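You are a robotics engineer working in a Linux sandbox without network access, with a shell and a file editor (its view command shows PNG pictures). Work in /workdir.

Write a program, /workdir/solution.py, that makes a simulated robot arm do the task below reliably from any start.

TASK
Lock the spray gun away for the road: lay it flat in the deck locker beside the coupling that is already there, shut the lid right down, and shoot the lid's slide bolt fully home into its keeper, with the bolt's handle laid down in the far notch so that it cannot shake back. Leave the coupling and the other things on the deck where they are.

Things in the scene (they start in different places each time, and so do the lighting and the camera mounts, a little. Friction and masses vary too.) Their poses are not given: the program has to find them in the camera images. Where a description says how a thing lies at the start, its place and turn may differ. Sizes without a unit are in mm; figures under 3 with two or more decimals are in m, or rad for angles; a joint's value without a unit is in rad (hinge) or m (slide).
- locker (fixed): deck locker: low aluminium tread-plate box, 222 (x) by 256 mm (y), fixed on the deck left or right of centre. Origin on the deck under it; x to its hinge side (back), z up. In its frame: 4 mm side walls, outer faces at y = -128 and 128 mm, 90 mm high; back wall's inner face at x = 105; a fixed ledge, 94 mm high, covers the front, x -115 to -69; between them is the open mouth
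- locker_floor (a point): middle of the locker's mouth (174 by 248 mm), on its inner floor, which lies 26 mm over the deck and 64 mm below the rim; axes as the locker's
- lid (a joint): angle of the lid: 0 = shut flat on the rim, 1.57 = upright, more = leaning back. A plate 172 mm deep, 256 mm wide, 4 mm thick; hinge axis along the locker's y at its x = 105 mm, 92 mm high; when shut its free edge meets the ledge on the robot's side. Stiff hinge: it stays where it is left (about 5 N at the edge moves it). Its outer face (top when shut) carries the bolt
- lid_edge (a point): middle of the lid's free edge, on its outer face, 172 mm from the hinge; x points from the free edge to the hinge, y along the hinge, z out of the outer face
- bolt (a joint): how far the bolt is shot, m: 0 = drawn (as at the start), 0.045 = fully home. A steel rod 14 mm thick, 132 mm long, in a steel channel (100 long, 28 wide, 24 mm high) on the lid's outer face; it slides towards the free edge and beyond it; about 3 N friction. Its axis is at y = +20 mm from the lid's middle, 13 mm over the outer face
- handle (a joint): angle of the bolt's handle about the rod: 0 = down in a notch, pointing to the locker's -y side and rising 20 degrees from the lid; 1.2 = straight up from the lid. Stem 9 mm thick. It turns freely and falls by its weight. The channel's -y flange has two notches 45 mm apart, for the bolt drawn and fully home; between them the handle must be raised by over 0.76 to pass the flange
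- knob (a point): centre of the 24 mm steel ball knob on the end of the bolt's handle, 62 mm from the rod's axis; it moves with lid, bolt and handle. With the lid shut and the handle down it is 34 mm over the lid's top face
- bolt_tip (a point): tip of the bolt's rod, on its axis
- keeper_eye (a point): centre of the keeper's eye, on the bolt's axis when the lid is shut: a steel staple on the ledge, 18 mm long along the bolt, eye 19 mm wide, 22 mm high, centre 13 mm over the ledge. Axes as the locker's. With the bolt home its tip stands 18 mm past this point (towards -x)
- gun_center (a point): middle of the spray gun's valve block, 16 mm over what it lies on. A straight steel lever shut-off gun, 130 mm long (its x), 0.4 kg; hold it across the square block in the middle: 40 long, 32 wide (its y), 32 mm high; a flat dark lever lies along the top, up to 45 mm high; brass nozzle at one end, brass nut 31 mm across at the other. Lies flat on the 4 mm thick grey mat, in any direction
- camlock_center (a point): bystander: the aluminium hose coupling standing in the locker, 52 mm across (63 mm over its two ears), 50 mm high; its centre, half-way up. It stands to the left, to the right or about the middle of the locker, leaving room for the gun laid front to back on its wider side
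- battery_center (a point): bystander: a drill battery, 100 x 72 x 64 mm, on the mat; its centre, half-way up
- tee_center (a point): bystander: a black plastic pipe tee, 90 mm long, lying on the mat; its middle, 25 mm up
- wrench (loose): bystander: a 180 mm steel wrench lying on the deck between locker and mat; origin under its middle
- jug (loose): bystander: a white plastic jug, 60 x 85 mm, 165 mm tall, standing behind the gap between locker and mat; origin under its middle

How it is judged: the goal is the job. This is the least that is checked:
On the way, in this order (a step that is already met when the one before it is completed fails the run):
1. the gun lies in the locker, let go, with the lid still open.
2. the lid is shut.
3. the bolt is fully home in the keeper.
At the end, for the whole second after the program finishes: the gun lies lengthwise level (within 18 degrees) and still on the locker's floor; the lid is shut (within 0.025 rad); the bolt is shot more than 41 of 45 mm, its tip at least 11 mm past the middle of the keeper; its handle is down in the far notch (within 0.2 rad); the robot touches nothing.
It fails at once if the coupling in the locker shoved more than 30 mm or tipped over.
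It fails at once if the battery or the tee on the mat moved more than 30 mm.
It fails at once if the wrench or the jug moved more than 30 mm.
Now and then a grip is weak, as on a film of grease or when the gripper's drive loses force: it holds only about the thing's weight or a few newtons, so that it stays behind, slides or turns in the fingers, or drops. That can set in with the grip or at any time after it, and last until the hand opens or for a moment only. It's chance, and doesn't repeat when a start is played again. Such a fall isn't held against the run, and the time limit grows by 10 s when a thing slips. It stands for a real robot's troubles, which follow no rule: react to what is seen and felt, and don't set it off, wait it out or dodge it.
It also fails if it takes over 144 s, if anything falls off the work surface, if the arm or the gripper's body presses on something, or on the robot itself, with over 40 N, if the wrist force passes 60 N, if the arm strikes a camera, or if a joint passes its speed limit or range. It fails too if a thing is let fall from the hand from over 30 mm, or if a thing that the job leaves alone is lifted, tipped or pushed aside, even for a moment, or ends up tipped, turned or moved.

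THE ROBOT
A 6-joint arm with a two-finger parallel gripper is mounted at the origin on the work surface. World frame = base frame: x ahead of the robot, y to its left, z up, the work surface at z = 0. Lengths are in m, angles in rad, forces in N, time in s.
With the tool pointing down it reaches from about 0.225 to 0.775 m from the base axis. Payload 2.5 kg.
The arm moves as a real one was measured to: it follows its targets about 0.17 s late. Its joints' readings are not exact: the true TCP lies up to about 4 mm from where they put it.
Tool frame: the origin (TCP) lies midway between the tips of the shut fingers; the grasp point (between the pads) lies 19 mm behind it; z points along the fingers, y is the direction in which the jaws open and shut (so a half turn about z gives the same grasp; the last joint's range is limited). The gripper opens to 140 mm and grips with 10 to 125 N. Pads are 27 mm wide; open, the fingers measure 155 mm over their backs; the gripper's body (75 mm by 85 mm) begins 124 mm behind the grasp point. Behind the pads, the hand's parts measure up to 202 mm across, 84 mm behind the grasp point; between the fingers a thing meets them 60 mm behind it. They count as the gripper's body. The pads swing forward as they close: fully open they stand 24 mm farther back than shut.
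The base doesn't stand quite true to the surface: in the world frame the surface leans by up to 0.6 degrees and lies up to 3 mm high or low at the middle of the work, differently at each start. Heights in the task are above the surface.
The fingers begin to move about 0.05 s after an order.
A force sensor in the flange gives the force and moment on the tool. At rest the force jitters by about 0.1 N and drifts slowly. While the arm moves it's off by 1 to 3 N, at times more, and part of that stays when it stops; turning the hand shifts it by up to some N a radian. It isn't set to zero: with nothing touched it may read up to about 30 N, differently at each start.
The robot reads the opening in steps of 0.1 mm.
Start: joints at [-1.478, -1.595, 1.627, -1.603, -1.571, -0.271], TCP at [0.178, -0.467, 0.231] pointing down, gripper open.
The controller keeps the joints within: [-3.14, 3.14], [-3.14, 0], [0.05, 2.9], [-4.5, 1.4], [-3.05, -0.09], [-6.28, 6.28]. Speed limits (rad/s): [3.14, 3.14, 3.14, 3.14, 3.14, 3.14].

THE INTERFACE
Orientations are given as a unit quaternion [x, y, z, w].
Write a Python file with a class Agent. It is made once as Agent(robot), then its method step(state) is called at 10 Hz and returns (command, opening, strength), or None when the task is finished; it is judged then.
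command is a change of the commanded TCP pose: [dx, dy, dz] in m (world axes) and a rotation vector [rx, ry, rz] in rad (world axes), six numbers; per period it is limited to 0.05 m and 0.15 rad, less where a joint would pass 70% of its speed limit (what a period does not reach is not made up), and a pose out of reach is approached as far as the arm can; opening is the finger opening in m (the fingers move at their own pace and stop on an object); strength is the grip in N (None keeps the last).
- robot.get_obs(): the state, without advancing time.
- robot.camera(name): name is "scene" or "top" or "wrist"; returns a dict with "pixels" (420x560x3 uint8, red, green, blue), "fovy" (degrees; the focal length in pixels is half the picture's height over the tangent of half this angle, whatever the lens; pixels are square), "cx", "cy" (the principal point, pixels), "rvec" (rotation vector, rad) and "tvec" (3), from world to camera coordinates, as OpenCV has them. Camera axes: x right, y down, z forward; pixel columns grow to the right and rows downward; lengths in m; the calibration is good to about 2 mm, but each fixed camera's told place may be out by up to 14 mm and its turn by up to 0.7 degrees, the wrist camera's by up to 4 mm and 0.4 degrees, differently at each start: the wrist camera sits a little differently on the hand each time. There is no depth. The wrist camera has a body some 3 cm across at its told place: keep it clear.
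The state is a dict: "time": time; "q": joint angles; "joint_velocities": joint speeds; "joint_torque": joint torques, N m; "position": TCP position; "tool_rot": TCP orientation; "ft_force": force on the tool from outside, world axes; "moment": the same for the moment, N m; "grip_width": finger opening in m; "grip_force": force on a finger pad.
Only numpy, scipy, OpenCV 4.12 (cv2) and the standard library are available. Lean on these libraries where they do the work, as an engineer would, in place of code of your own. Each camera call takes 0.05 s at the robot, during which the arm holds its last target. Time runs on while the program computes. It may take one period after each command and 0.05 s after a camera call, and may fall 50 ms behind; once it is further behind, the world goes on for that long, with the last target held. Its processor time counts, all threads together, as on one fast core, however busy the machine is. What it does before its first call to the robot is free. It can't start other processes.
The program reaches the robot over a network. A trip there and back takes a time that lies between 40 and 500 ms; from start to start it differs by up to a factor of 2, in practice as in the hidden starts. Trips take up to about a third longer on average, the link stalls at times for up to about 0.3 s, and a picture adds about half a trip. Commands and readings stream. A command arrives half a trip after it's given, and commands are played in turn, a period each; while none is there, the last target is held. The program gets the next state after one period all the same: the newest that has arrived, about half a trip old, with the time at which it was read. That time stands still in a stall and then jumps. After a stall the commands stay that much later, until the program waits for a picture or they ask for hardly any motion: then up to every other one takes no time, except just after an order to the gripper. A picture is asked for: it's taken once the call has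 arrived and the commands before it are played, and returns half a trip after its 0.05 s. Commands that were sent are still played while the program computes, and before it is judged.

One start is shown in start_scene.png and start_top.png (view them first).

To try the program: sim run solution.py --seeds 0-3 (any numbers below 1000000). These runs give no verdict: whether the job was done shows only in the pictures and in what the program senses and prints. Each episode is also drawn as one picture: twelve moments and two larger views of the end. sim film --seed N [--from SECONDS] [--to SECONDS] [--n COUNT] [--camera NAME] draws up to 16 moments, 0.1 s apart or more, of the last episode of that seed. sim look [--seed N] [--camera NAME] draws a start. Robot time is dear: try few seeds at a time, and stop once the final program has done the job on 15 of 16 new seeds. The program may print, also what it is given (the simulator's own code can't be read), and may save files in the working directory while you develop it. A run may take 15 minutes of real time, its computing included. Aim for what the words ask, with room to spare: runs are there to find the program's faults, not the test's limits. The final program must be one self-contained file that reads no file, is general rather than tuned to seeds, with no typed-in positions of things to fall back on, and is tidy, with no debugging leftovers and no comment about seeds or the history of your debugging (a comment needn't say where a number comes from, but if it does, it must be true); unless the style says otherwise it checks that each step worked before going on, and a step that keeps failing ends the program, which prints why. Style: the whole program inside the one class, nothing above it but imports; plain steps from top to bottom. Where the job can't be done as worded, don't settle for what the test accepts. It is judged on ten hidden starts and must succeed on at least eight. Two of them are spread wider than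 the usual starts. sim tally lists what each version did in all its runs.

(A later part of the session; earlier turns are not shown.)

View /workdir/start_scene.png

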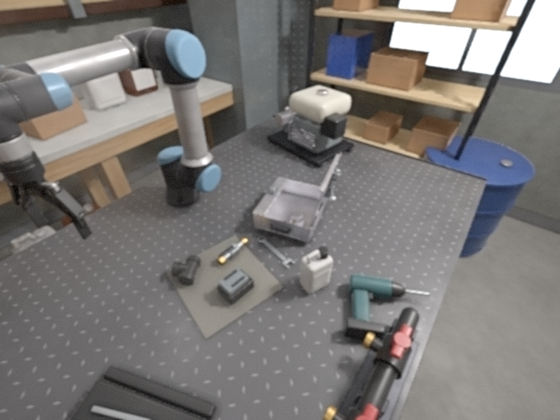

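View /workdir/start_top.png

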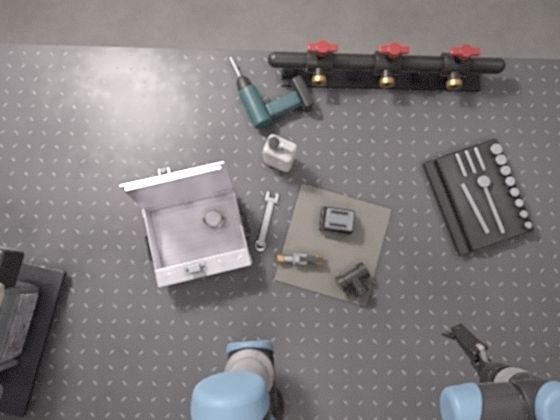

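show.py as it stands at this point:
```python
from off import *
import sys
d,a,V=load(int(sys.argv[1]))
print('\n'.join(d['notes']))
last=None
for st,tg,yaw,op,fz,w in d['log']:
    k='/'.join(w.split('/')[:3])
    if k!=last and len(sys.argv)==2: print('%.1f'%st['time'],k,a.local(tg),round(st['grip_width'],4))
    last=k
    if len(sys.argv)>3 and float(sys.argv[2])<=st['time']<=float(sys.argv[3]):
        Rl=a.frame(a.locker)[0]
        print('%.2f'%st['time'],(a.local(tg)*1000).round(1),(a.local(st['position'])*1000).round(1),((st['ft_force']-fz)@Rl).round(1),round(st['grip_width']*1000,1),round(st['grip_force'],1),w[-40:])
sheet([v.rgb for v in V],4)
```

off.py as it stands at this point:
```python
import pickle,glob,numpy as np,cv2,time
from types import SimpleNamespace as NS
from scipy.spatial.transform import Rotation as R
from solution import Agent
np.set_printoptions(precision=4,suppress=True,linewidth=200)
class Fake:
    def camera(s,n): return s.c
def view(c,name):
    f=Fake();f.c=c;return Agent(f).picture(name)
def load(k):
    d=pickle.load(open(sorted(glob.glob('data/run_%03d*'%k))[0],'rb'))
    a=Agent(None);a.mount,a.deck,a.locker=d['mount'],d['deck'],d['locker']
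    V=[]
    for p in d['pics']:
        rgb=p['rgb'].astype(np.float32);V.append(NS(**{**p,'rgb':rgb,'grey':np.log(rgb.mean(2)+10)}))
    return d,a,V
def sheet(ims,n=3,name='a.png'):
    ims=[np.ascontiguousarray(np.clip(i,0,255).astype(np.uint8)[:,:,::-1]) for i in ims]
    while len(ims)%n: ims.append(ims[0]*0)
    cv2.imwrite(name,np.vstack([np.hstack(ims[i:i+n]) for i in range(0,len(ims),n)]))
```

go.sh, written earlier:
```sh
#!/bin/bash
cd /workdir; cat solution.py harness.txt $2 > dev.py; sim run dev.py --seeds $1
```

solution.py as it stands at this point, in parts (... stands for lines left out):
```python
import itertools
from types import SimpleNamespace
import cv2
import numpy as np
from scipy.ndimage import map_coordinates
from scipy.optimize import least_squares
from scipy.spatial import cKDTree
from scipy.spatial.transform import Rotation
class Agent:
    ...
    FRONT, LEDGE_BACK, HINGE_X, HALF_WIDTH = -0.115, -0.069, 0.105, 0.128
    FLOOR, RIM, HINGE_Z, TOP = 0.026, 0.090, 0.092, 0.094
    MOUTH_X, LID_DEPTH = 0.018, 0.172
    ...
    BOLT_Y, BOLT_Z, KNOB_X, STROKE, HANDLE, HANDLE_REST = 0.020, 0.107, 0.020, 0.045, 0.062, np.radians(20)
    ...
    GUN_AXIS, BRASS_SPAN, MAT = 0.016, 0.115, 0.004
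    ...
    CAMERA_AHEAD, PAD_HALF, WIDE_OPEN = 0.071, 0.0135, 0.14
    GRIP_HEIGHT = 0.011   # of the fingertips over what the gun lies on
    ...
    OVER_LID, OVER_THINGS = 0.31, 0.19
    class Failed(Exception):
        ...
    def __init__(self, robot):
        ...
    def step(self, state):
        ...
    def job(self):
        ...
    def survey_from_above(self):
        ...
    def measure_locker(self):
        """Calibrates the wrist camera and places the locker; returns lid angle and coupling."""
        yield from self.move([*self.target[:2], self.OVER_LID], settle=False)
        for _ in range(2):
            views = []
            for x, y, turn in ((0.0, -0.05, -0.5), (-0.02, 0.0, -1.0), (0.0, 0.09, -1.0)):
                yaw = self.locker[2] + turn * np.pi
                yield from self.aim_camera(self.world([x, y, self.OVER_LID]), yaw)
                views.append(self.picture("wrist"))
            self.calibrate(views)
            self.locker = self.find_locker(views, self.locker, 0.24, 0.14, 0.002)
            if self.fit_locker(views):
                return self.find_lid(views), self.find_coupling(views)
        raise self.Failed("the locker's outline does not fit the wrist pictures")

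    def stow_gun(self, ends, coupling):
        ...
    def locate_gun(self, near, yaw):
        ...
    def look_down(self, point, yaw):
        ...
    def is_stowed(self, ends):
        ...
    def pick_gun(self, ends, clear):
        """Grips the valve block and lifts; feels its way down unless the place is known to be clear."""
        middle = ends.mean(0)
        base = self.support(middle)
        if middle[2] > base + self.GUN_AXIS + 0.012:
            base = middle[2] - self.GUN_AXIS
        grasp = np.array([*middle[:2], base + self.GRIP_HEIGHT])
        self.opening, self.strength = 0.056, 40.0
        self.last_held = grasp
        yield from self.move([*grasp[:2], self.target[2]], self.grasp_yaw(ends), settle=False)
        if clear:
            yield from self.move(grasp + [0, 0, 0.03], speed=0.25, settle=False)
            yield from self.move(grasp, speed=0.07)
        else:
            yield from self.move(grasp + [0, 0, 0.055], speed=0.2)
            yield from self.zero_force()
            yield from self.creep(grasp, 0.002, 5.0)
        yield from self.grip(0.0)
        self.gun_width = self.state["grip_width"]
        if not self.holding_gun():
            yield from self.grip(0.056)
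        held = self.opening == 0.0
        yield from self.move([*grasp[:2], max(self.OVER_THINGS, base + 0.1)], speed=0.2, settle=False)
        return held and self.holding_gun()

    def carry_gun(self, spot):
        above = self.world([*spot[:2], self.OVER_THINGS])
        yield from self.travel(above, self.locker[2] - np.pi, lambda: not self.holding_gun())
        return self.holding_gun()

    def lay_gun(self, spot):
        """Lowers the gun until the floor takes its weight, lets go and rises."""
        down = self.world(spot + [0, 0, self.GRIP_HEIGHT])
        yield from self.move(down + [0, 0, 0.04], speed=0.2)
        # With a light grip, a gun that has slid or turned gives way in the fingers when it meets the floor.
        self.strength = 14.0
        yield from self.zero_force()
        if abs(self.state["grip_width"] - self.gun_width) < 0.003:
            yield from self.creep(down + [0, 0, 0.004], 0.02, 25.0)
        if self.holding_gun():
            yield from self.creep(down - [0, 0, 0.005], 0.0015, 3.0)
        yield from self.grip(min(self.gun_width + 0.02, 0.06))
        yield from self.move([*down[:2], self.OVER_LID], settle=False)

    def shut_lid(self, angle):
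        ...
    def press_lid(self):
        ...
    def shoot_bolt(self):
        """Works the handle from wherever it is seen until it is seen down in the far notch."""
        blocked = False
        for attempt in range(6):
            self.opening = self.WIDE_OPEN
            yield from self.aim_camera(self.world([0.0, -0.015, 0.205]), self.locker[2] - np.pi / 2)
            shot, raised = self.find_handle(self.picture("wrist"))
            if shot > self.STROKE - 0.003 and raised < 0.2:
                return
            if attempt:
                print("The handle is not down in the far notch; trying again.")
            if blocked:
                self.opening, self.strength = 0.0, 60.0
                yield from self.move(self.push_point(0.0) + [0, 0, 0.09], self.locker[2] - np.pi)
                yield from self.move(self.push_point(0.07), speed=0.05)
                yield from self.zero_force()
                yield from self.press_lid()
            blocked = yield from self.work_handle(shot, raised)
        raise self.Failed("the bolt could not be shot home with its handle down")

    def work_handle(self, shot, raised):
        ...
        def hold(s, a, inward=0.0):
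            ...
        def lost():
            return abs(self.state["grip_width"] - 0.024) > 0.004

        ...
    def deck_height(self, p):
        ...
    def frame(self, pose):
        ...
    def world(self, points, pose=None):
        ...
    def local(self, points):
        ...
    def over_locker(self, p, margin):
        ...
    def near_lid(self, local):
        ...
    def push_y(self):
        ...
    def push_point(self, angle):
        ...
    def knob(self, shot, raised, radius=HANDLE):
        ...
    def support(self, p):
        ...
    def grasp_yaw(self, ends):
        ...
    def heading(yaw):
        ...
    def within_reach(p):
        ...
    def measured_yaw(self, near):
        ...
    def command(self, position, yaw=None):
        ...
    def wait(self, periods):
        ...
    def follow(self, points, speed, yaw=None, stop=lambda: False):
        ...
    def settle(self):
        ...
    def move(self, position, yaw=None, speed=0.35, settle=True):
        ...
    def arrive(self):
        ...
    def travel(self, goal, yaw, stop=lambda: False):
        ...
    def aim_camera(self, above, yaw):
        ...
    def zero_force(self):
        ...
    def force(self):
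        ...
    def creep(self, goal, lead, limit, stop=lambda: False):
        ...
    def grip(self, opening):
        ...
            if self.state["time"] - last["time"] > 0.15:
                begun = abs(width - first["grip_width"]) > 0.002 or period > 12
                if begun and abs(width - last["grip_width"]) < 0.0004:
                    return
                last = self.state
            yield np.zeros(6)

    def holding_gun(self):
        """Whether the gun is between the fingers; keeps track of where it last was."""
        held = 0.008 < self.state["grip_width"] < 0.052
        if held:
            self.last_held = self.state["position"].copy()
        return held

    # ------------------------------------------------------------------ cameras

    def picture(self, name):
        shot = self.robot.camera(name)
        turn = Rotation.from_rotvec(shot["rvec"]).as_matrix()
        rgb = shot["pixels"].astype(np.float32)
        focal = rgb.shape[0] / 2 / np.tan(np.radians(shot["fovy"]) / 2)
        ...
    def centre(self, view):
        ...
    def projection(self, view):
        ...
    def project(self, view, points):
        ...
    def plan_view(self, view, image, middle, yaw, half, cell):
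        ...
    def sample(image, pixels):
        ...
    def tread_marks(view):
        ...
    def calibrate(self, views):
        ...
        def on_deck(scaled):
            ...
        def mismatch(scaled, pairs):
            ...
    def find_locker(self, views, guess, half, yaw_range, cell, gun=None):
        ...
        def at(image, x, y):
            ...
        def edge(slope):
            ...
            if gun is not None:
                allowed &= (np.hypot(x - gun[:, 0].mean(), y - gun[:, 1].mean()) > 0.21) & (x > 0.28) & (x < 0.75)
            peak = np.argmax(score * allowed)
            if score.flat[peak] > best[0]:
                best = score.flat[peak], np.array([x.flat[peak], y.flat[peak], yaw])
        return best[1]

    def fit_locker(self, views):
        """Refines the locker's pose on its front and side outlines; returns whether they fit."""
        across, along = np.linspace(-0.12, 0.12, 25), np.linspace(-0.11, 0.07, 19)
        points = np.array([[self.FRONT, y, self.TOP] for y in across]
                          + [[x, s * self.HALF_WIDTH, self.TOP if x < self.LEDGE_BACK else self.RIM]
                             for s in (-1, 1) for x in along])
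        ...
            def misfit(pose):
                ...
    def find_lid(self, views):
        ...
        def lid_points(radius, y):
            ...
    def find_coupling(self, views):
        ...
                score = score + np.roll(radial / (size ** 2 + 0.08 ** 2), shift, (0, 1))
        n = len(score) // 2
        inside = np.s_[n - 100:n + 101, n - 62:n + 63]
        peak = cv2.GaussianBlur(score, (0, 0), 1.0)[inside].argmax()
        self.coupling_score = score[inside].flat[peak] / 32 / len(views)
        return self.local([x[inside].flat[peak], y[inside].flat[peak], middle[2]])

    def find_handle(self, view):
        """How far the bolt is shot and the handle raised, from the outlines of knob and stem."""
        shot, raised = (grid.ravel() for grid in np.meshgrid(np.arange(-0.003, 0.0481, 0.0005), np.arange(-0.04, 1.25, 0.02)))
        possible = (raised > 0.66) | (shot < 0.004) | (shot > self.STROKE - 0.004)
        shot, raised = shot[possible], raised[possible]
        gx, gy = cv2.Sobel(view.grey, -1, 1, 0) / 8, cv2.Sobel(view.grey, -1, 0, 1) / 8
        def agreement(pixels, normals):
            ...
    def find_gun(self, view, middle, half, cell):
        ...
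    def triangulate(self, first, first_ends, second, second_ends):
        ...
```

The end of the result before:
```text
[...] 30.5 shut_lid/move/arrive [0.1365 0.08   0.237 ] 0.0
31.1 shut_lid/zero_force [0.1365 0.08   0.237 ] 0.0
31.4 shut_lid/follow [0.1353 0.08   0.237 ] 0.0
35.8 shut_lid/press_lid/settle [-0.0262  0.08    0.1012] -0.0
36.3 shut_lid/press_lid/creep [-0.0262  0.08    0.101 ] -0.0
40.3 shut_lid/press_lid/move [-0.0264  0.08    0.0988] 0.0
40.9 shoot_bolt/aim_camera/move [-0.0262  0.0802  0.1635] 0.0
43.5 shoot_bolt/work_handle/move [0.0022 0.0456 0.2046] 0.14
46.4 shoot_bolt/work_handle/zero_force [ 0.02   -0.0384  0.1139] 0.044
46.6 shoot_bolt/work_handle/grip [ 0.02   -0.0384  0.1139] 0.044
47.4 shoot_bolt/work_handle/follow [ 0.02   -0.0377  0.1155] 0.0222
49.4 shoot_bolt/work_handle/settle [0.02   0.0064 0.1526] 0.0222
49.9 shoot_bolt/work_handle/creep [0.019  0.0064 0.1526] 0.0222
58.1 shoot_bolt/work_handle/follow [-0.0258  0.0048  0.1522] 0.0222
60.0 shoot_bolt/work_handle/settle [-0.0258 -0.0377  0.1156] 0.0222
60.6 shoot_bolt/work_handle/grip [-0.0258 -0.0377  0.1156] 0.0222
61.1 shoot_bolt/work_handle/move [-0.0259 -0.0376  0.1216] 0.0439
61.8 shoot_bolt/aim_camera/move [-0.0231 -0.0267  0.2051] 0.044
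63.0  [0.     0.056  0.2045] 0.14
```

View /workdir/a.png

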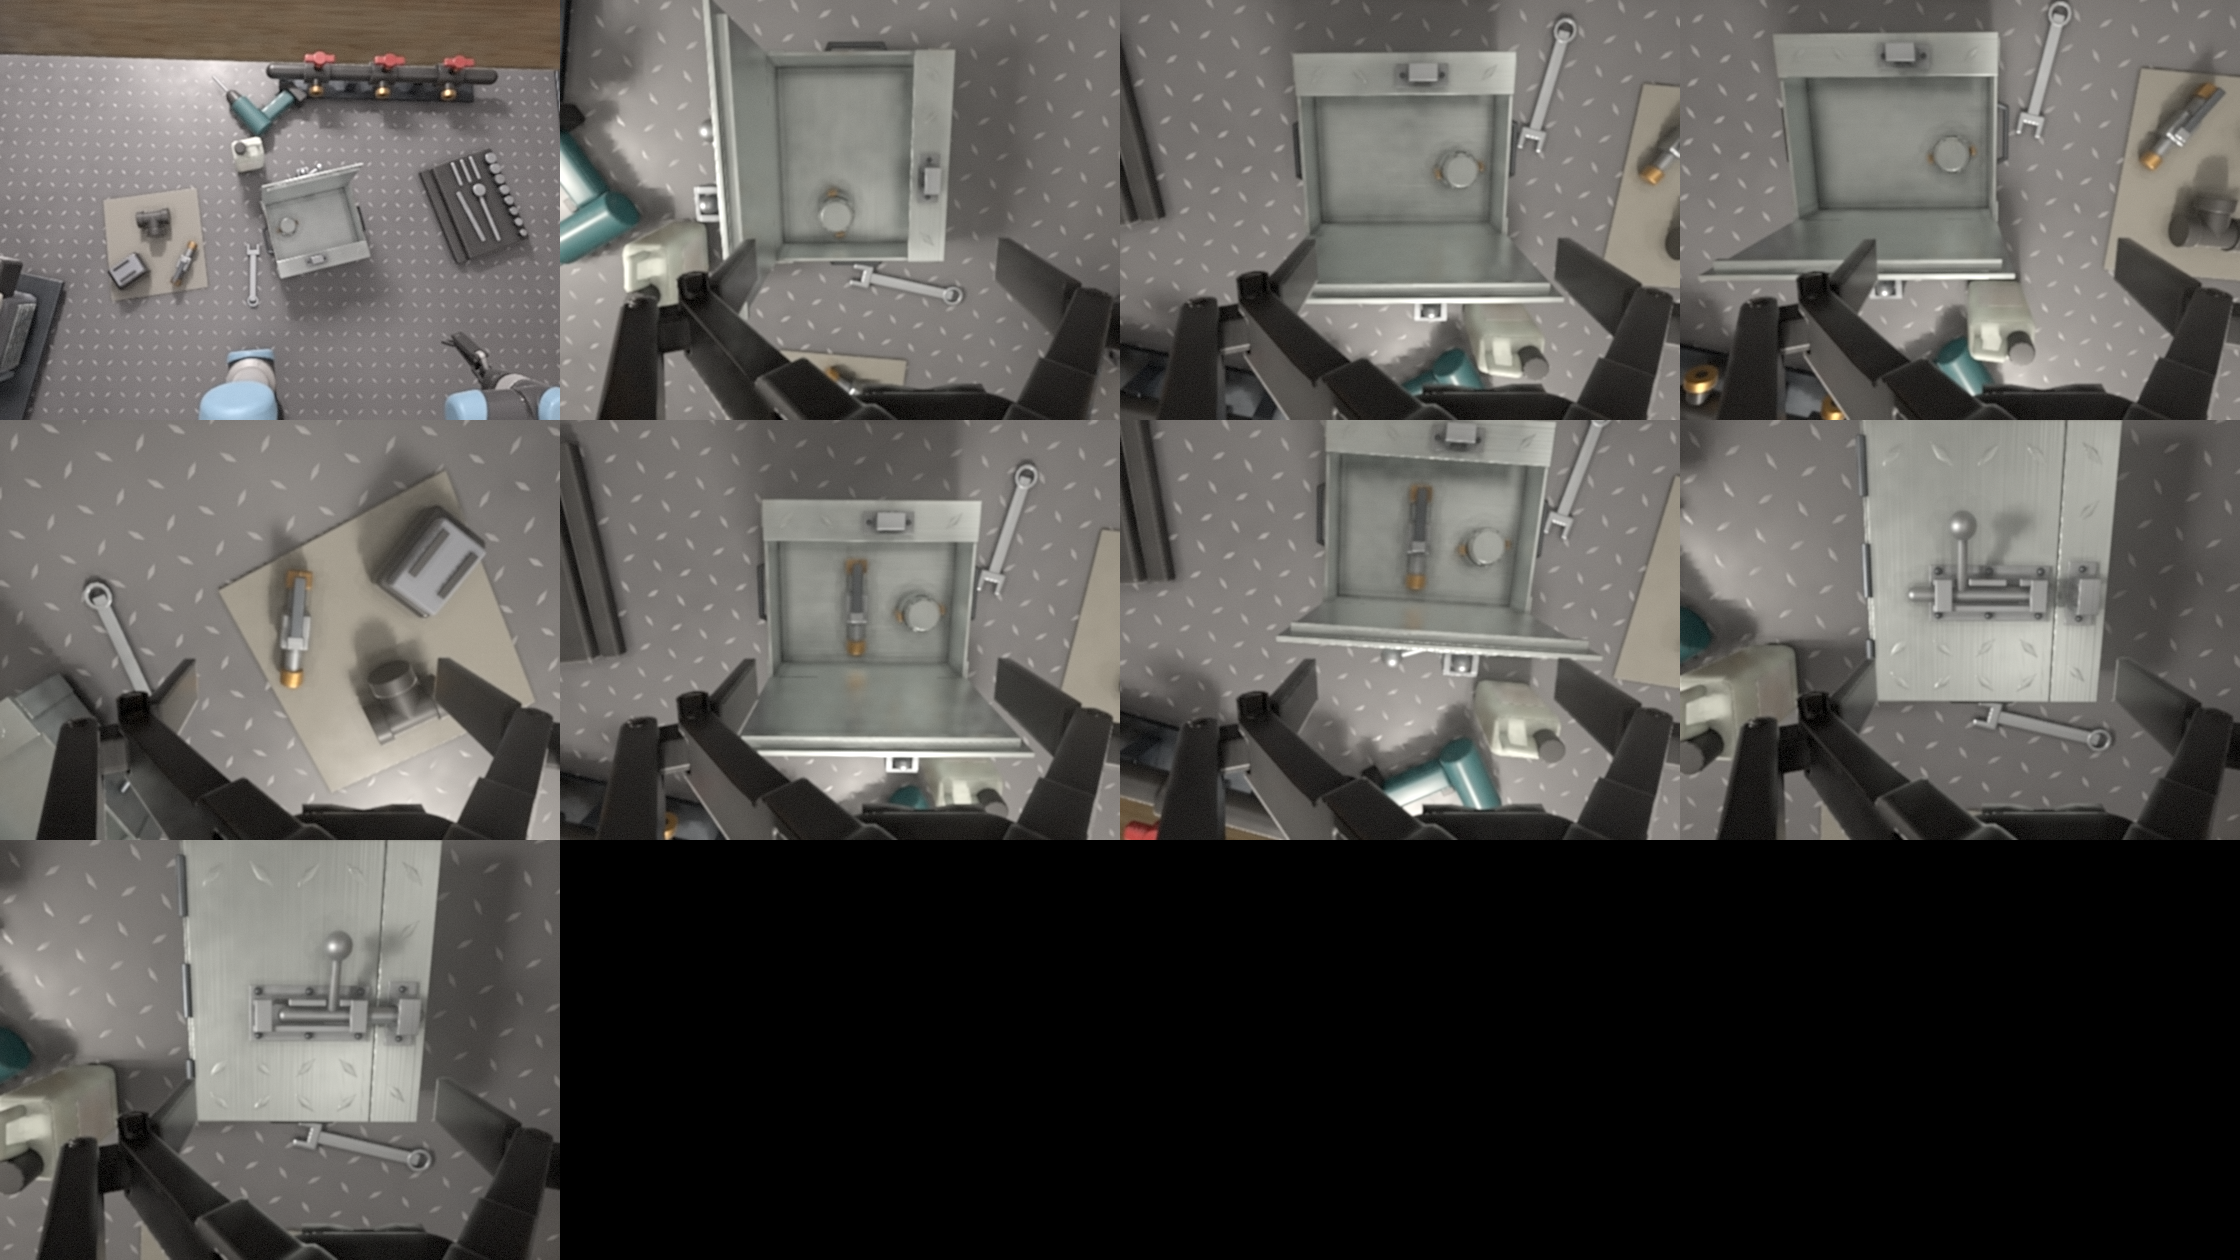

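```bash
cd /workdir; sed -i "s/^print('\\\\n'.join(d\['notes'\]))/if len(sys.argv)==2: print('\\\\n'.join(d['notes']))/" show.py; python3 show.py 1 22.8 24.6; python3 show.py 1 39.5 41; python3 show.py 1 46.5 61.3 | awk 'NR%2==0'
```

View /workdir/pics/film_5_1.png

```text
22.81 [ 18.  -15.   40.6] [ 17.8 -14.8  41. ] [1.  0.7 0.1] 30.0 40.1 stow_gun/lay_gun/creep
22.91 [ 18.  -15.   40.2] [ 17.8 -14.8  40.8] [0.9 0.7 0.1] 30.0 40.1 stow_gun/lay_gun/creep
22.99 [ 18.  -15.   39.9] [ 17.8 -14.8  40.7] [0.9 0.7 0.1] 30.0 40.1 stow_gun/lay_gun/creep
23.04 [ 18.  -15.   39.5] [ 17.8 -14.8  40.7] [0.7 0.8 0. ] 30.0 40.1 stow_gun/lay_gun/creep
23.12 [ 18.  -15.   39.2] [ 17.8 -14.8  40.7] [1.  0.6 0.4] 30.0 40.1 stow_gun/lay_gun/creep
23.27 [ 18.  -15.   39.2] [ 17.8 -14.8  40.6] [0.5 0.7 0.3] 30.0 40.1 stow_gun/lay_gun/creep
23.41 [ 18.  -15.   38.8] [ 17.8 -14.8  40.3] [0.6 0.5 0.3] 30.0 40.1 stow_gun/lay_gun/creep
23.51 [ 18.  -15.   38.5] [ 17.8 -14.8  39.9] [0.8 0.7 0.4] 30.0 40.1 stow_gun/lay_gun/creep
23.60 [ 18.  -15.   39.8] [ 17.9 -14.9  39.7] [0.2 1.1 4.1] 30.0 40.5 stow_gun/lay_gun/creep
23.70 [ 18.  -15.   39.8] [ 18.  -15.   39.7] [-0.3  1.7  7. ] 30.0 40.8 stow_gun/lay_gun/grip
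23.77 [ 18.  -15.   39.8] [ 18.1 -15.1  39.6] [-0.3  1.6  8.6] 30.0 40.9 stow_gun/lay_gun/grip
23.90 [ 18.  -15.   39.8] [ 18.2 -15.2  39.6] [-1.   1.7 11.8] 30.0 41.2 stow_gun/lay_gun/grip
24.01 [ 18.  -15.   39.8] [ 18.3 -15.3  39.5] [-1.7  2.5 15.2] 30.0 41.5 stow_gun/lay_gun/grip
24.08 [ 18.  -15.   39.8] [ 18.3 -15.3  39.6] [0.3 1.  8.9] 30.0 41.0 stow_gun/lay_gun/grip
24.16 [ 18.  -15.   39.8] [ 18.  -15.   39.5] [0.4 0.7 3.3] 42.0 0.0 stow_gun/lay_gun/grip
24.31 [ 18.  -14.9  45.4] [ 18.  -15.   39.7] [0.6 0.9 3.3] 50.1 0.0 stow_gun/lay_gun/move/follow
24.40 [ 18.  -14.9  56.6] [ 18.  -15.   39.7] [0.9 0.8 3.2] 50.1 0.0 stow_gun/lay_gun/move/follow
24.49 [ 17.9 -14.8  73.5] [ 18.  -15.   39.7] [0.9 1.  3.2] 50.1 0.0 stow_gun/lay_gun/move/follow
39.53 [-26.3  80.   93.4] [-26.4  79.9  94.8] [-0.5 -0.4  1.2] -0.0 0.4 shut_lid/press_lid/creep
39.60 [-26.4  80.   93.1] [-26.4  79.9  94.7] [-0.7 -0.8  1.1] -0.0 0.4 shut_lid/press_lid/creep
39.70 [-26.4  80.   92.9] [-26.4  79.9  94.5] [-0.2  0.1  1.2] -0.0 0.4 shut_lid/press_lid/creep
39.82 [-26.4  80.   92.6] [-26.4  79.9  94.2] [-1.   0.1  1.1] -0.0 0.4 shut_lid/press_lid/creep
39.85 [-26.4  80.   92.4] [-26.4  79.9  94.2] [-0.5 -0.1  0.6] -0.0 0.4 shut_lid/press_lid/creep
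39.99 [-26.4  80.   92.2] [-26.4  79.8  93.9] [-1.7  0.4  4.2] -0.0 1.9 shut_lid/press_lid/creep
40.12 [-26.4  80.   92.1] [-26.4  79.8  93.8] [-3.5  2.   8.8] 0.0 4.6 shut_lid/press_lid/creep
40.23 [-26.4  80.   93. ] [-26.3  79.8  93.7] [-5.   3.1 12.9] 0.0 6.5 shut_lid/press_lid/creep
40.33 [-26.4  80.   98.8] [-26.3  79.8  93.7] [-6.5  4.4 16.9] 0.0 8.6 shut_lid/press_lid/move/follow
40.42 [-26.4  80.1 110.5] [-26.3  79.8  93.6] [-7.7  5.2 20.9] 0.0 10.4 shut_lid/press_lid/move/follow
40.52 [-26.4  80.2 128. ] [-26.3  79.7  93.6] [-8.8  6.2 24. ] 0.0 12.1 shut_lid/press_lid/move/follow
40.61 [-26.4  80.3 145.5] [-26.3  79.7  93.6] [-9.2  6.  24.2] 0.0 12.0 shut_lid/press_lid/move/follow
40.72 [-26.5  80.4 157.2] [-26.4  79.9  94.1] [ 0.4  0.4 -0.9] 0.0 0.0 shut_lid/press_lid/move/follow
40.83 [-26.5  80.4 163. ] [-26.5  80.1  98.4] [ 0.8  0.6 -1. ] 0.0 0.0 shut_lid/press_lid/move/follow
40.92 [-26.2  80.2 163.5] [-26.5  80.1 106.8] [ 0.6  0.3 -1.4] 0.0 0.0 shoot_bolt/aim_camera/move/follow
40.99 [-25.5  79.6 164.5] [-26.4  80.1 117. ] [ 0.2  0.3 -0.6] 0.0 0.0 shoot_bolt/aim_camera/move/follow
46.65 [ 20.  -38.4 113.9] [ 20.  -38.4 113.9] [ 0.2 -0.2 -0. ] 44.0 0.0 shoot_bolt/work_handle/grip
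46.82 [ 20.  -38.4 113.9] [ 20.  -38.4 113.9] [ 0.2 -0.1  0.4] 44.0 0.0 shoot_bolt/work_handle/grip
47.06 [ 20.  -38.4 113.9] [ 20.  -38.4 113.9] [0.2 0.2 0.3] 43.1 0.0 shoot_bolt/work_handle/grip
47.25 [ 20.  -38.4 113.9] [ 20.  -38.4 113.9] [-0.7  0.8  1. ] 22.2 18.7 shoot_bolt/work_handle/grip
47.43 [ 20.  -37.7 115.5] [ 20.  -38.4 113.9] [-0.8  0.4  1.1] 22.2 18.7 shoot_bolt/work_handle/follow
47.59 [ 20.  -34.8 121.7] [ 20.  -38.4 113.9] [-0.9  0.2  1.2] 22.2 18.7 shoot_bolt/work_handle/follow
47.86 [ 20.  -31.2 127.5] [ 20.  -38.4 114. ] [-0.7  0.3  1.1] 22.2 18.7 shoot_bolt/work_handle/follow
48.06 [ 20.  -27.  132.9] [ 19.9 -37.4 116.1] [ 0.6 -1.  -0.6] 22.2 18.5 shoot_bolt/work_handle/follow
48.23 [ 20.  -22.2 137.8] [ 19.9 -35.2 120.9] [ 0.8 -0.8 -2. ] 22.2 18.5 shoot_bolt/work_handle/follow
48.44 [ 20.  -16.9 142.1] [ 20.  -31.6 126.9] [ 0.4 -1.  -1.9] 22.2 18.5 shoot_bolt/work_handle/follow
48.65 [ 20.  -11.1 145.8] [ 20.  -27.2 132.6] [ 0.1 -1.1 -2.3] 22.2 18.5 shoot_bolt/work_handle/follow
48.86 [ 20.   -5.  148.9] [ 20.  -22.3 137.7] [ 1.  -1.6 -1.7] 22.2 18.5 shoot_bolt/work_handle/follow
49.05 [ 20.    1.4 151.3] [ 20.  -17.2 141.9] [ 1.2 -1.8 -1. ] 22.2 18.5 shoot_bolt/work_handle/follow
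49.25 [ 20.    6.4 152.6] [ 20.1 -11.6 145.7] [ 0.9 -1.6 -0.6] 22.2 18.6 shoot_bolt/work_handle/follow
49.45 [ 20.    6.4 152.6] [ 20.1  -5.5 148.8] [ 0.7 -2.3 -0.8] 22.2 18.6 shoot_bolt/work_handle/settle
49.65 [ 20.    6.4 152.6] [ 20.1   0.9 151.3] [ 0.1 -1.5  0.3] 22.2 18.6 shoot_bolt/work_handle/settle
49.79 [ 20.    6.4 152.6] [ 20.1   4.5 152.3] [ 0.7 -1.8 -0.1] 22.2 18.6 shoot_bolt/work_handle/settle
50.02 [ 18.    6.4 152.6] [ 20.1   6.  152.7] [ 1.  -1.8  0.2] 22.2 18.6 shoot_bolt/work_handle/creep
50.26 [ 16.    6.4 152.6] [ 20.1   6.1 152.7] [ 1.  -2.5  0.6] 22.2 18.6 shoot_bolt/work_handle/creep
50.43 [ 15.9   6.4 152.6] [ 20.    6.1 152.8] [ 2.7 -1.6  0.3] 22.2 18.6 shoot_bolt/work_handle/creep
50.62 [ 14.6   6.4 152.6] [ 18.7   6.2 152.8] [ 3.  -2.7  0.4] 22.2 18.6 shoot_bolt/work_handle/creep
50.83 [ 12.7   6.4 152.6] [ 16.8   6.2 152.8] [ 3.5 -1.9 -0. ] 22.2 18.6 shoot_bolt/work_handle/creep
51.02 [ 12.    6.4 152.6] [ 16.2   6.2 152.8] [ 3.8 -1.3  0.2] 22.2 18.6 shoot_bolt/work_handle/creep
51.26 [ 10.6   6.4 152.6] [ 14.7   6.2 152.8] [ 3.3 -1.  -0.5] 22.2 18.6 shoot_bolt/work_handle/creep
51.44 [  9.2   6.4 152.6] [ 13.3   6.2 152.8] [ 3.1 -0.6 -0.1] 22.2 18.6 shoot_bolt/work_handle/creep
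51.64 [  8.2   6.4 152.6] [ 12.3   6.2 152.8] [ 3.2 -1.1 -0.5] 22.2 18.6 shoot_bolt/work_handle/creep
51.86 [  6.8   6.4 152.6] [ 10.9   6.2 152.8] [ 3.3 -1.   0. ] 22.2 18.6 shoot_bolt/work_handle/creep
52.05 [  5.5   6.4 152.6] [  9.6   6.2 152.8] [ 3.3 -0.9 -0.3] 22.2 18.6 shoot_bolt/work_handle/creep
52.24 [  4.4   6.4 152.6] [  8.6   6.2 152.8] [ 3.3 -1.2 -0.2] 22.2 18.6 shoot_bolt/work_handle/creep
52.43 [  3.2   6.4 152.6] [  7.3   6.2 152.8] [ 3.2 -0.9 -0.2] 22.2 18.6 shoot_bolt/work_handle/creep
52.62 [  2.    6.4 152.6] [  6.1   6.2 152.8] [ 3.5 -1.2  0.1] 22.2 18.6 shoot_bolt/work_handle/creep
52.86 [  1.    6.4 152.6] [  4.7   6.2 152.8] [ 3.2 -1.  -0. ] 22.2 18.6 shoot_bolt/work_handle/creep
53.03 [ -0.3   6.4 152.6] [  3.8   6.2 152.8] [ 3.2 -0.5 -0.2] 22.2 18.6 shoot_bolt/work_handle/creep
53.25 [ -1.5   6.4 152.6] [  2.6   6.2 152.8] [ 3.5 -0.3  0.1] 22.2 18.6 shoot_bolt/work_handle/creep
53.42 [ -3.    6.4 152.6] [  1.1   6.2 152.8] [ 2.9 -0.5  0.2] 22.2 18.6 shoot_bolt/work_handle/creep
53.64 [ -4.1   6.4 152.6] [  0.1   6.2 152.8] [ 2.9 -0.9 -0.2] 22.2 18.6 shoot_bolt/work_handle/creep
53.78 [ -5.    6.4 152.6] [ -0.8   6.2 152.8] [ 2.9 -0.9  0. ] 22.2 18.6 shoot_bolt/work_handle/creep
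54.05 [ -6.9   6.4 152.6] [ -2.8   6.2 152.8] [ 2.7 -0.9 -0. ] 22.2 18.6 shoot_bolt/work_handle/creep
54.24 [ -7.9   6.4 152.6] [ -3.8   6.2 152.8] [ 2.7 -0.7 -0.3] 22.2 18.6 shoot_bolt/work_handle/creep
54.42 [ -8.8   6.4 152.6] [ -4.7   6.2 152.8] [ 3.3 -1.1  0.4] 22.2 18.6 shoot_bolt/work_handle/creep
54.66 [-10.8   6.4 152.6] [ -6.6   6.2 152.8] [ 3.5 -1.1 -0.3] 22.2 18.6 shoot_bolt/work_handle/creep
54.84 [-11.6   6.4 152.6] [ -7.5   6.2 152.8] [ 3.6 -1.1 -0.9] 22.2 18.6 shoot_bolt/work_handle/creep
55.05 [-12.8   6.4 152.6] [ -8.6   6.2 152.8] [ 3.7 -0.9 -0.5] 22.2 18.6 shoot_bolt/work_handle/creep
55.25 [-14.4   6.4 152.6] [-10.2   6.2 152.8] [ 3.1 -0.1 -0.5] 22.2 18.6 shoot_bolt/work_handle/creep
55.44 [-15.3   6.4 152.6] [-11.2   6.2 152.8] [ 3.2 -0.6  0.2] 22.2 18.6 shoot_bolt/work_handle/creep
55.66 [-16.6   6.4 152.6] [-12.5   6.2 152.8] [ 3.9 -0.2 -0.2] 22.2 18.6 shoot_bolt/work_handle/creep
55.86 [-18.1   6.4 152.6] [-14.    6.2 152.8] [ 3.4 -0.5 -0.2] 22.2 18.6 shoot_bolt/work_handle/creep
56.04 [-19.1   6.4 152.6] [-14.9   6.2 152.8] [ 3.3 -0.4  0.2] 22.2 18.6 shoot_bolt/work_handle/creep
56.23 [-20.2   6.4 152.6] [-16.1   6.2 152.8] [ 3.8 -0.6  0.4] 22.2 18.6 shoot_bolt/work_handle/creep
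56.37 [-21.2   6.4 152.6] [-17.    6.2 152.8] [ 3.4 -0.4  0.4] 22.2 18.6 shoot_bolt/work_handle/creep
56.66 [-22.8   6.4 152.6] [-18.6   6.2 152.8] [ 4.  -0.9 -0.8] 22.2 18.6 shoot_bolt/work_handle/creep
56.85 [-23.8   6.4 152.6] [-19.7   6.2 152.8] [ 3.  -0.7 -0.2] 22.2 18.6 shoot_bolt/work_handle/creep
57.05 [-25.    6.4 152.6] [-20.9   6.2 152.8] [ 3.2 -1.3 -0.3] 22.2 18.6 shoot_bolt/work_handle/creep
57.25 [-26.4   6.4 152.6] [-22.3   6.2 152.8] [ 3.3 -0.5 -0.2] 22.2 18.6 shoot_bolt/work_handle/creep
57.43 [-27.4   6.4 152.6] [-23.3   6.2 152.8] [ 3.6 -0.5 -0.2] 22.2 18.6 shoot_bolt/work_handle/creep
57.57 [-28.    6.4 152.6] [-24.1   6.2 152.8] [ 3.8 -0.5  0. ] 22.2 18.6 shoot_bolt/work_handle/creep
57.86 [-28.    6.4 152.6] [-25.5   6.3 152.9] [10.5 -0.  -1.3] 22.2 18.6 shoot_bolt/work_handle/creep
58.06 [-25.8   4.8 152.2] [-25.9   6.4 153. ] [14.6  0.4 -2.4] 22.2 18.7 shoot_bolt/work_handle/follow
58.25 [-25.8  -1.6 150.3] [-26.1   6.5 153. ] [17.1  0.2 -3.4] 22.2 18.8 shoot_bolt/work_handle/follow
58.43 [-25.8  -7.7 147.6] [-25.8   6.5 153. ] [13.9 -0.1 -2.9] 22.2 18.7 shoot_bolt/work_handle/follow
58.62 [-25.8 -13.5 144.4] [-25.3   4.8 152.5] [ 6.9 -0.2 -0.5] 22.2 18.6 shoot_bolt/work_handle/follow
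58.83 [-25.8 -18.9 140.6] [-25.2  -1.  150.7] [ 6.   0.1 -0.4] 22.2 18.7 shoot_bolt/work_handle/follow
59.03 [-25.8 -23.9 136.2] [-25.2  -6.9 148.2] [4.8 0.6 0.7] 22.2 18.7 shoot_bolt/work_handle/follow
59.15 [-25.8 -28.3 131.3] [-25.2 -10.4 146.5] [5.1 1.5 0.9] 22.2 18.7 shoot_bolt/work_handle/follow
59.46 [-25.8 -32.3 125.9] [-25.2 -18.8 140.8] [5.1 0.4 0.3] 22.2 18.7 shoot_bolt/work_handle/follow
59.66 [-25.8 -35.6 120.1] [-25.3 -23.6 136.5] [5.  1.7 0.2] 22.2 18.7 shoot_bolt/work_handle/follow
59.86 [-25.8 -37.7 115.6] [-25.3 -28.1 131.6] [4.5 1.1 0.1] 22.2 18.7 shoot_bolt/work_handle/follow
60.05 [-25.8 -37.7 115.6] [-25.3 -31.8 126.5] [3.3 0.5 0.1] 22.2 18.7 shoot_bolt/work_handle/settle
60.26 [-25.8 -37.7 115.6] [-25.3 -35.3 120.5] [3.9 1.4 0.7] 22.2 18.7 shoot_bolt/work_handle/settle
60.46 [-25.8 -37.7 115.6] [-25.4 -37.2 116.5] [ 3.2  0.8 -0. ] 22.2 18.6 shoot_bolt/work_handle/settle
60.65 [-25.8 -37.7 115.6] [-25.4 -37.5 115.8] [ 3.6  1.5 -0.2] 22.2 18.6 shoot_bolt/work_handle/grip
60.85 [-25.8 -37.7 115.6] [-25.3 -37.5 115.8] [ 3.6  1.1 -0.3] 22.2 18.6 shoot_bolt/work_handle/grip
61.06 [-25.9 -37.6 121.6] [-25.8 -37.7 115.6] [-0.1 -0.  -0.4] 43.9 0.0 shoot_bolt/work_handle/move/follow
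61.21 [-25.9 -37.4 151.4] [-25.8 -37.7 115.6] [ 0.4  0.2 -0.6] 44.0 0.0 shoot_bolt/work_handle/move/follow
```

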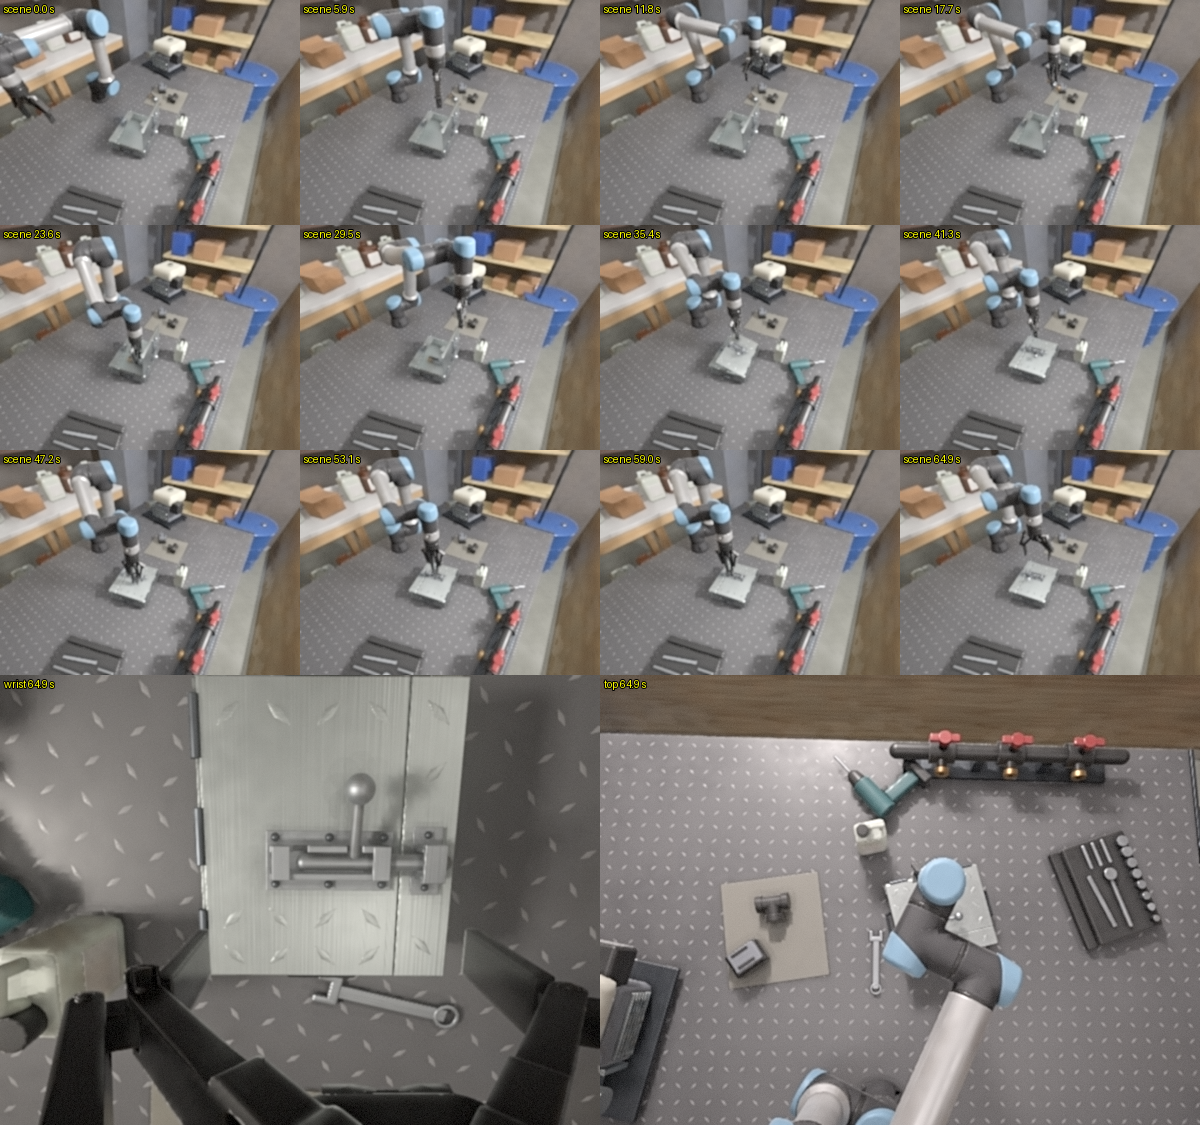

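```bash
cd /workdir; python3 - <<'E'
s=open('solution.py').read()
def between(a,b,new):
    global s
    i=s.index(a);j=s.index(b,i);s=s[:i]+new+s[j:]
def rep(a,b):
    global s
    assert a in s,a
    s=s.replace(a,b)
between("        yield from self.move(down + [0, 0, 0.04], speed=0.2)","        yield from self.grip(min(self.gun_width",'''        # A gun that has slid or turned in the fingers meets the floor early, so the last part is felt for.
        yield from self.move(down + [0, 0, 0.03], speed=0.15)
        yield from self.zero_force()
        early = yield from self.creep(down + [0, 0, 0.005], 0.0025, 10.0, stop=self.gun_lost)
        if not early:
            yield from self.creep(down - [0, 0, 0.006], 0.0013, 3.0, stop=self.gun_lost)
''')
rep("0.056, 40.0","0.056, 28.0")
between("    def holding_gun(","    # ------------------------------------------------------------------ cameras",'''    def gun_lost(self):
        """Whether the fingers are empty; keeps track of where they last held the gun."""
        held = 0.008 < self.state["grip_width"] < 0.052
        if held:
            self.last_held = self.state["position"].copy()
        return not held

''')
rep("lambda: not self.holding_gun())","self.gun_lost)")
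rep("        if not self.holding_gun():\n            yield from self.grip(0.056)\n        held = self.opening == 0.0\n","        missed = self.gun_lost()\n        if missed:\n            yield from self.grip(0.056)\n")
rep("return held and self.holding_gun()","return not missed and not self.gun_lost()")
rep("return self.holding_gun()","return not self.gun_lost()")
rep('abs(self.state["grip_width"] - 0.024) > 0.004','not 0.019 < self.state["grip_width"] < 0.027')
open('solution.py','w').write(s)
E
cat > summ.py <<'E'
from off import *
import sys
ims=[]
for k in range(int(sys.argv[1]),int(sys.argv[2])+1):
    d,a,V=load(k);print('--- run',k,'T %.1f'%d['log'][-1][0]['time'])
    for n in d['notes']:
        if any(w in n for w in('calibrate','fit_locker','find_lid','coupling','triang','handle')): print('  ',n.replace('np.float64','').replace('np.int64','').replace('array','').replace('       ',''))
    peak={};prev=None;out=[]
    for st,tg,yaw,op,fz,w in d['log']:
        key='/'.join(w.split('/')[1:3])
        if prev and prev!=key and prev in('lay_gun/creep','press_lid/creep','work_handle/creep','pick_gun/creep'): out.append((prev,(a.local(st['position'])*1000).round(1).tolist()))
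        if prev!=key and prev in('pick_gun/grip',): out.append(('grip',round(st['grip_width']*1000,1),(st['ft_force']-last0).round(1).tolist()))
        if prev!=key and key=='pick_gun/grip': last0=st['ft_force']
        prev=key
    print('  ',out)
    for v in V:
        if v.stage=='' or 1: pass
    ts=[float(n.split()[0]) for n in d['notes'] if 'is_stowed True' in n]
    v=min(V,key=lambda v:abs(v.t-ts[-1])) if ts else V[-1]
    ims+=[v.rgb[:300,100:460],V[-1].rgb[:300,100:460]]
    if hasattr(a,'find_handle'):
      for v in V:
        if any('find_handle' in n and abs(float(n.split()[0])-v.t)<.06 for n in d['notes']):
            a.find_handle(v);s,r,sc=a.handle_map;b=sc.argmax();m=(abs(s-s[b])>.006)|(abs(r-r[b])>.3);print('   handle',s[b].round(4),r[b].round(2),'score %.2f next %.2f'%(sc[b],sc[m].max()),s[m][sc[m].argmax()].round(4),r[m][sc[m].argmax()].round(2))
sheet(ims,4 if len(ims)<=8 else 6)
E
./go.sh 2-5; python3 summ.py 2 5
```

View /workdir/a.png

```text
seed 2: ran (90.66 s, 0.42 s of it while the program computed)
  peaks (forces smoothed over 0.04 s; joint_speed as a share of its limit): {'wrist_N': 21.88, 'joint_speed': 0.36}
  printed:
    Done: gun stowed, lid shut, bolt home, handle down.
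    saved 003_779
seed 3: ran (98.22 s, 0.47 s of it while the program computed)
  peaks (forces smoothed over 0.04 s; joint_speed as a share of its limit): {'wrist_N': 29.2, 'joint_speed': 0.4}
  printed:
    Done: gun stowed, lid shut, bolt home, handle down.
    saved 004_870
seed 4: ran (89.01 s, 0.45 s of it while the program computed)
  peaks (forces smoothed over 0.04 s; joint_speed as a share of its limit): {'wrist_N': 23.69, 'joint_speed': 0.39}
  printed:
    Done: gun stowed, lid shut, bolt home, handle down.
    saved 005_261
seed 5: ran (86.88 s, 0.4 s of it while the program computed)
  peaks (forces smoothed over 0.04 s; joint_speed as a share of its limit): {'wrist_N': 28.37, 'joint_speed': 0.36}
  printed:
    Done: gun stowed, lid shut, bolt home, handle down.
    saved 002_473
seed 2 drawn, picture: /workdir/pics/film_9_2.png
seed 3 drawn, picture: /workdir/pics/film_9_3.png
seed 4 drawn, picture: /workdir/pics/film_9_4.png
seed 5 drawn, picture: /workdir/pics/film_9_5.png
4 run
--- run 2 T 84.5
   9.9 calibrate 30 (([-0.0012,  0.0017,  0.0004,  0.0003, -0.0002, -0.012 ]), ([-0.    ,  0.0017,  0.0098]))
   9.9 fit_locker True (([ 0.494 , -0.1991, -0.1115]), [((75), (-0.01)), ((57), (-0.15)), ((57), (-0.15))])
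   9.9 find_lid 1.4399999999999948 
   9.9 find_coupling [ 0.041  -0.063   0.0766] 0.6724350608040165
   42.3 triangulate [[ 0.5718 -0.1822  0.0491] [ 0.4586 -0.1708  0.0386]] (([[ 0.0754,  0.026 ,  0.0508],[-0.0384,  0.0246,  0.0404]]), (0.024290429589612857))
   60.4 find_handle ((0.0005), 0.0) 
   84.5 find_handle ((0.046), 0.0) 
   [('grip', 30.7, [-0.4, -0.3, 2.3]), ('lay_gun/creep', [17.9, 24.1, 37.5]), ('press_lid/creep', [-26.3, 80.0, 93.6]), ('work_handle/creep', [-26.4, 6.4, 152.9])]
   handle 0.0005 -0.04 score 0.66 next 0.36 0.0 0.28
   handle 0.046 -0.04 score 0.75 next 0.39 -0.002 1.18
--- run 3 T 88.4
   10.3 calibrate 22 (([-0.0013, -0.0038, -0.0002,  0.001 , -0.0022, -0.008 ]), ([0.0011, 0.0005, 0.0102]))
   10.3 fit_locker True (([ 0.5571,  0.1171, -0.2253]), [((74), (-0.02)), ((55), (-0.16)), ((56), (0.02))])
   10.3 find_lid 1.6949999999999894 
   10.3 find_coupling [0.042  0.042  0.0756] 0.7953577102212636
   41.1 triangulate [[0.6198 0.0572 0.0469] [0.5083 0.0803 0.0466]] (([[ 0.0745, -0.0439,  0.0452],[-0.0393, -0.0463,  0.0447]]), (0.027822074554387843))
   60.2 find_handle ((0.0015000000000000005), 0.0) 
   88.4 find_handle ((0.0455), 0.0) 
   [('grip', 30.7, [0.1, 0.0, 2.8]), ('lay_gun/creep', [17.9, -45.0, 36.6]), ('press_lid/creep', [-26.3, -80.0, 92.4]), ('work_handle/creep', [-26.7, 6.1, 151.6])]
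   handle 0.0015 -0.04 score 0.51 next 0.27 0.0105 0.86
   handle 0.0455 -0.04 score 0.87 next 0.36 0.048 0.82
--- run 4 T 95.7
   10.0 calibrate 37 (([-0.0011, -0.0008,  0.0002,  0.0023,  0.0032, -0.0077]), ([0.0006, 0.0095, 0.0073]))
   10.0 fit_locker True (([ 0.4201, -0.2837,  0.0539]), [((75), (-0.02)), ((56), (-0.61)), ((57), (-0.44))])
   10.0 find_lid 1.6299999999999908 
   10.0 find_coupling [ 0.018  -0.027   0.0762] 0.7135727406141975
   42.7 triangulate [[ 0.4916 -0.2187  0.0521] [ 0.3782 -0.2245  0.0423]] (([[ 0.0754,  0.0614,  0.0531],[-0.0382,  0.0616,  0.0444]]), (0.024418010898095352))
   62.6 find_handle ((0.0015000000000000005), 0.0) 
   95.7 find_handle ((0.046), 0.0) 
   [('grip', 30.6, [-0.7, -0.7, 2.8]), ('lay_gun/creep', [18.0, 60.0, 39.0]), ('press_lid/creep', [-26.4, 79.8, 91.5]), ('work_handle/creep', [-26.9, 6.5, 150.6])]
   handle 0.0015 -0.04 score 0.94 next 0.31 0.011 0.86
   handle 0.046 -0.04 score 0.86 next 0.35 -0.003 1.18
--- run 5 T 86.7
   10.9 calibrate 21 (([-0.0007,  0.0002,  0.0007,  0.0031,  0.0001, -0.0014]), ([ 0.0012, -0.0052,  0.0025]))
   10.9 fit_locker True (([ 0.5222,  0.1807, -0.2312]), [((75), (0.0)), ((57), (-0.16)), ((56), (-0.15))])
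   10.9 find_lid 1.5549999999999924 
   10.9 find_coupling [ 0.035  -0.052   0.0762] 0.6187828851513195
   43.8 triangulate [[0.6008 0.1949 0.0467] [0.4921 0.2302 0.0435]] (([[ 0.073 ,  0.0319,  0.0455],[-0.0408,  0.0413,  0.0417]]), (0.02752650615366133))
   61.1 find_handle ((-0.0005), 0.0) 
   86.7 find_handle ((0.0455), 0.0) 
   [('grip', 31.1, [-0.0, 0.5, 2.2]), ('lay_gun/creep', [18.0, 35.0, 35.5]), ('press_lid/creep', [-26.2, -80.0, 95.6]), ('work_handle/creep', [-26.2, 6.2, 154.8])]
   handle -0.0005 -0.04 score 0.82 next 0.30 0.01 0.82
   handle 0.0455 -0.04 score 0.69 next 0.42 0.0435 0.28
```

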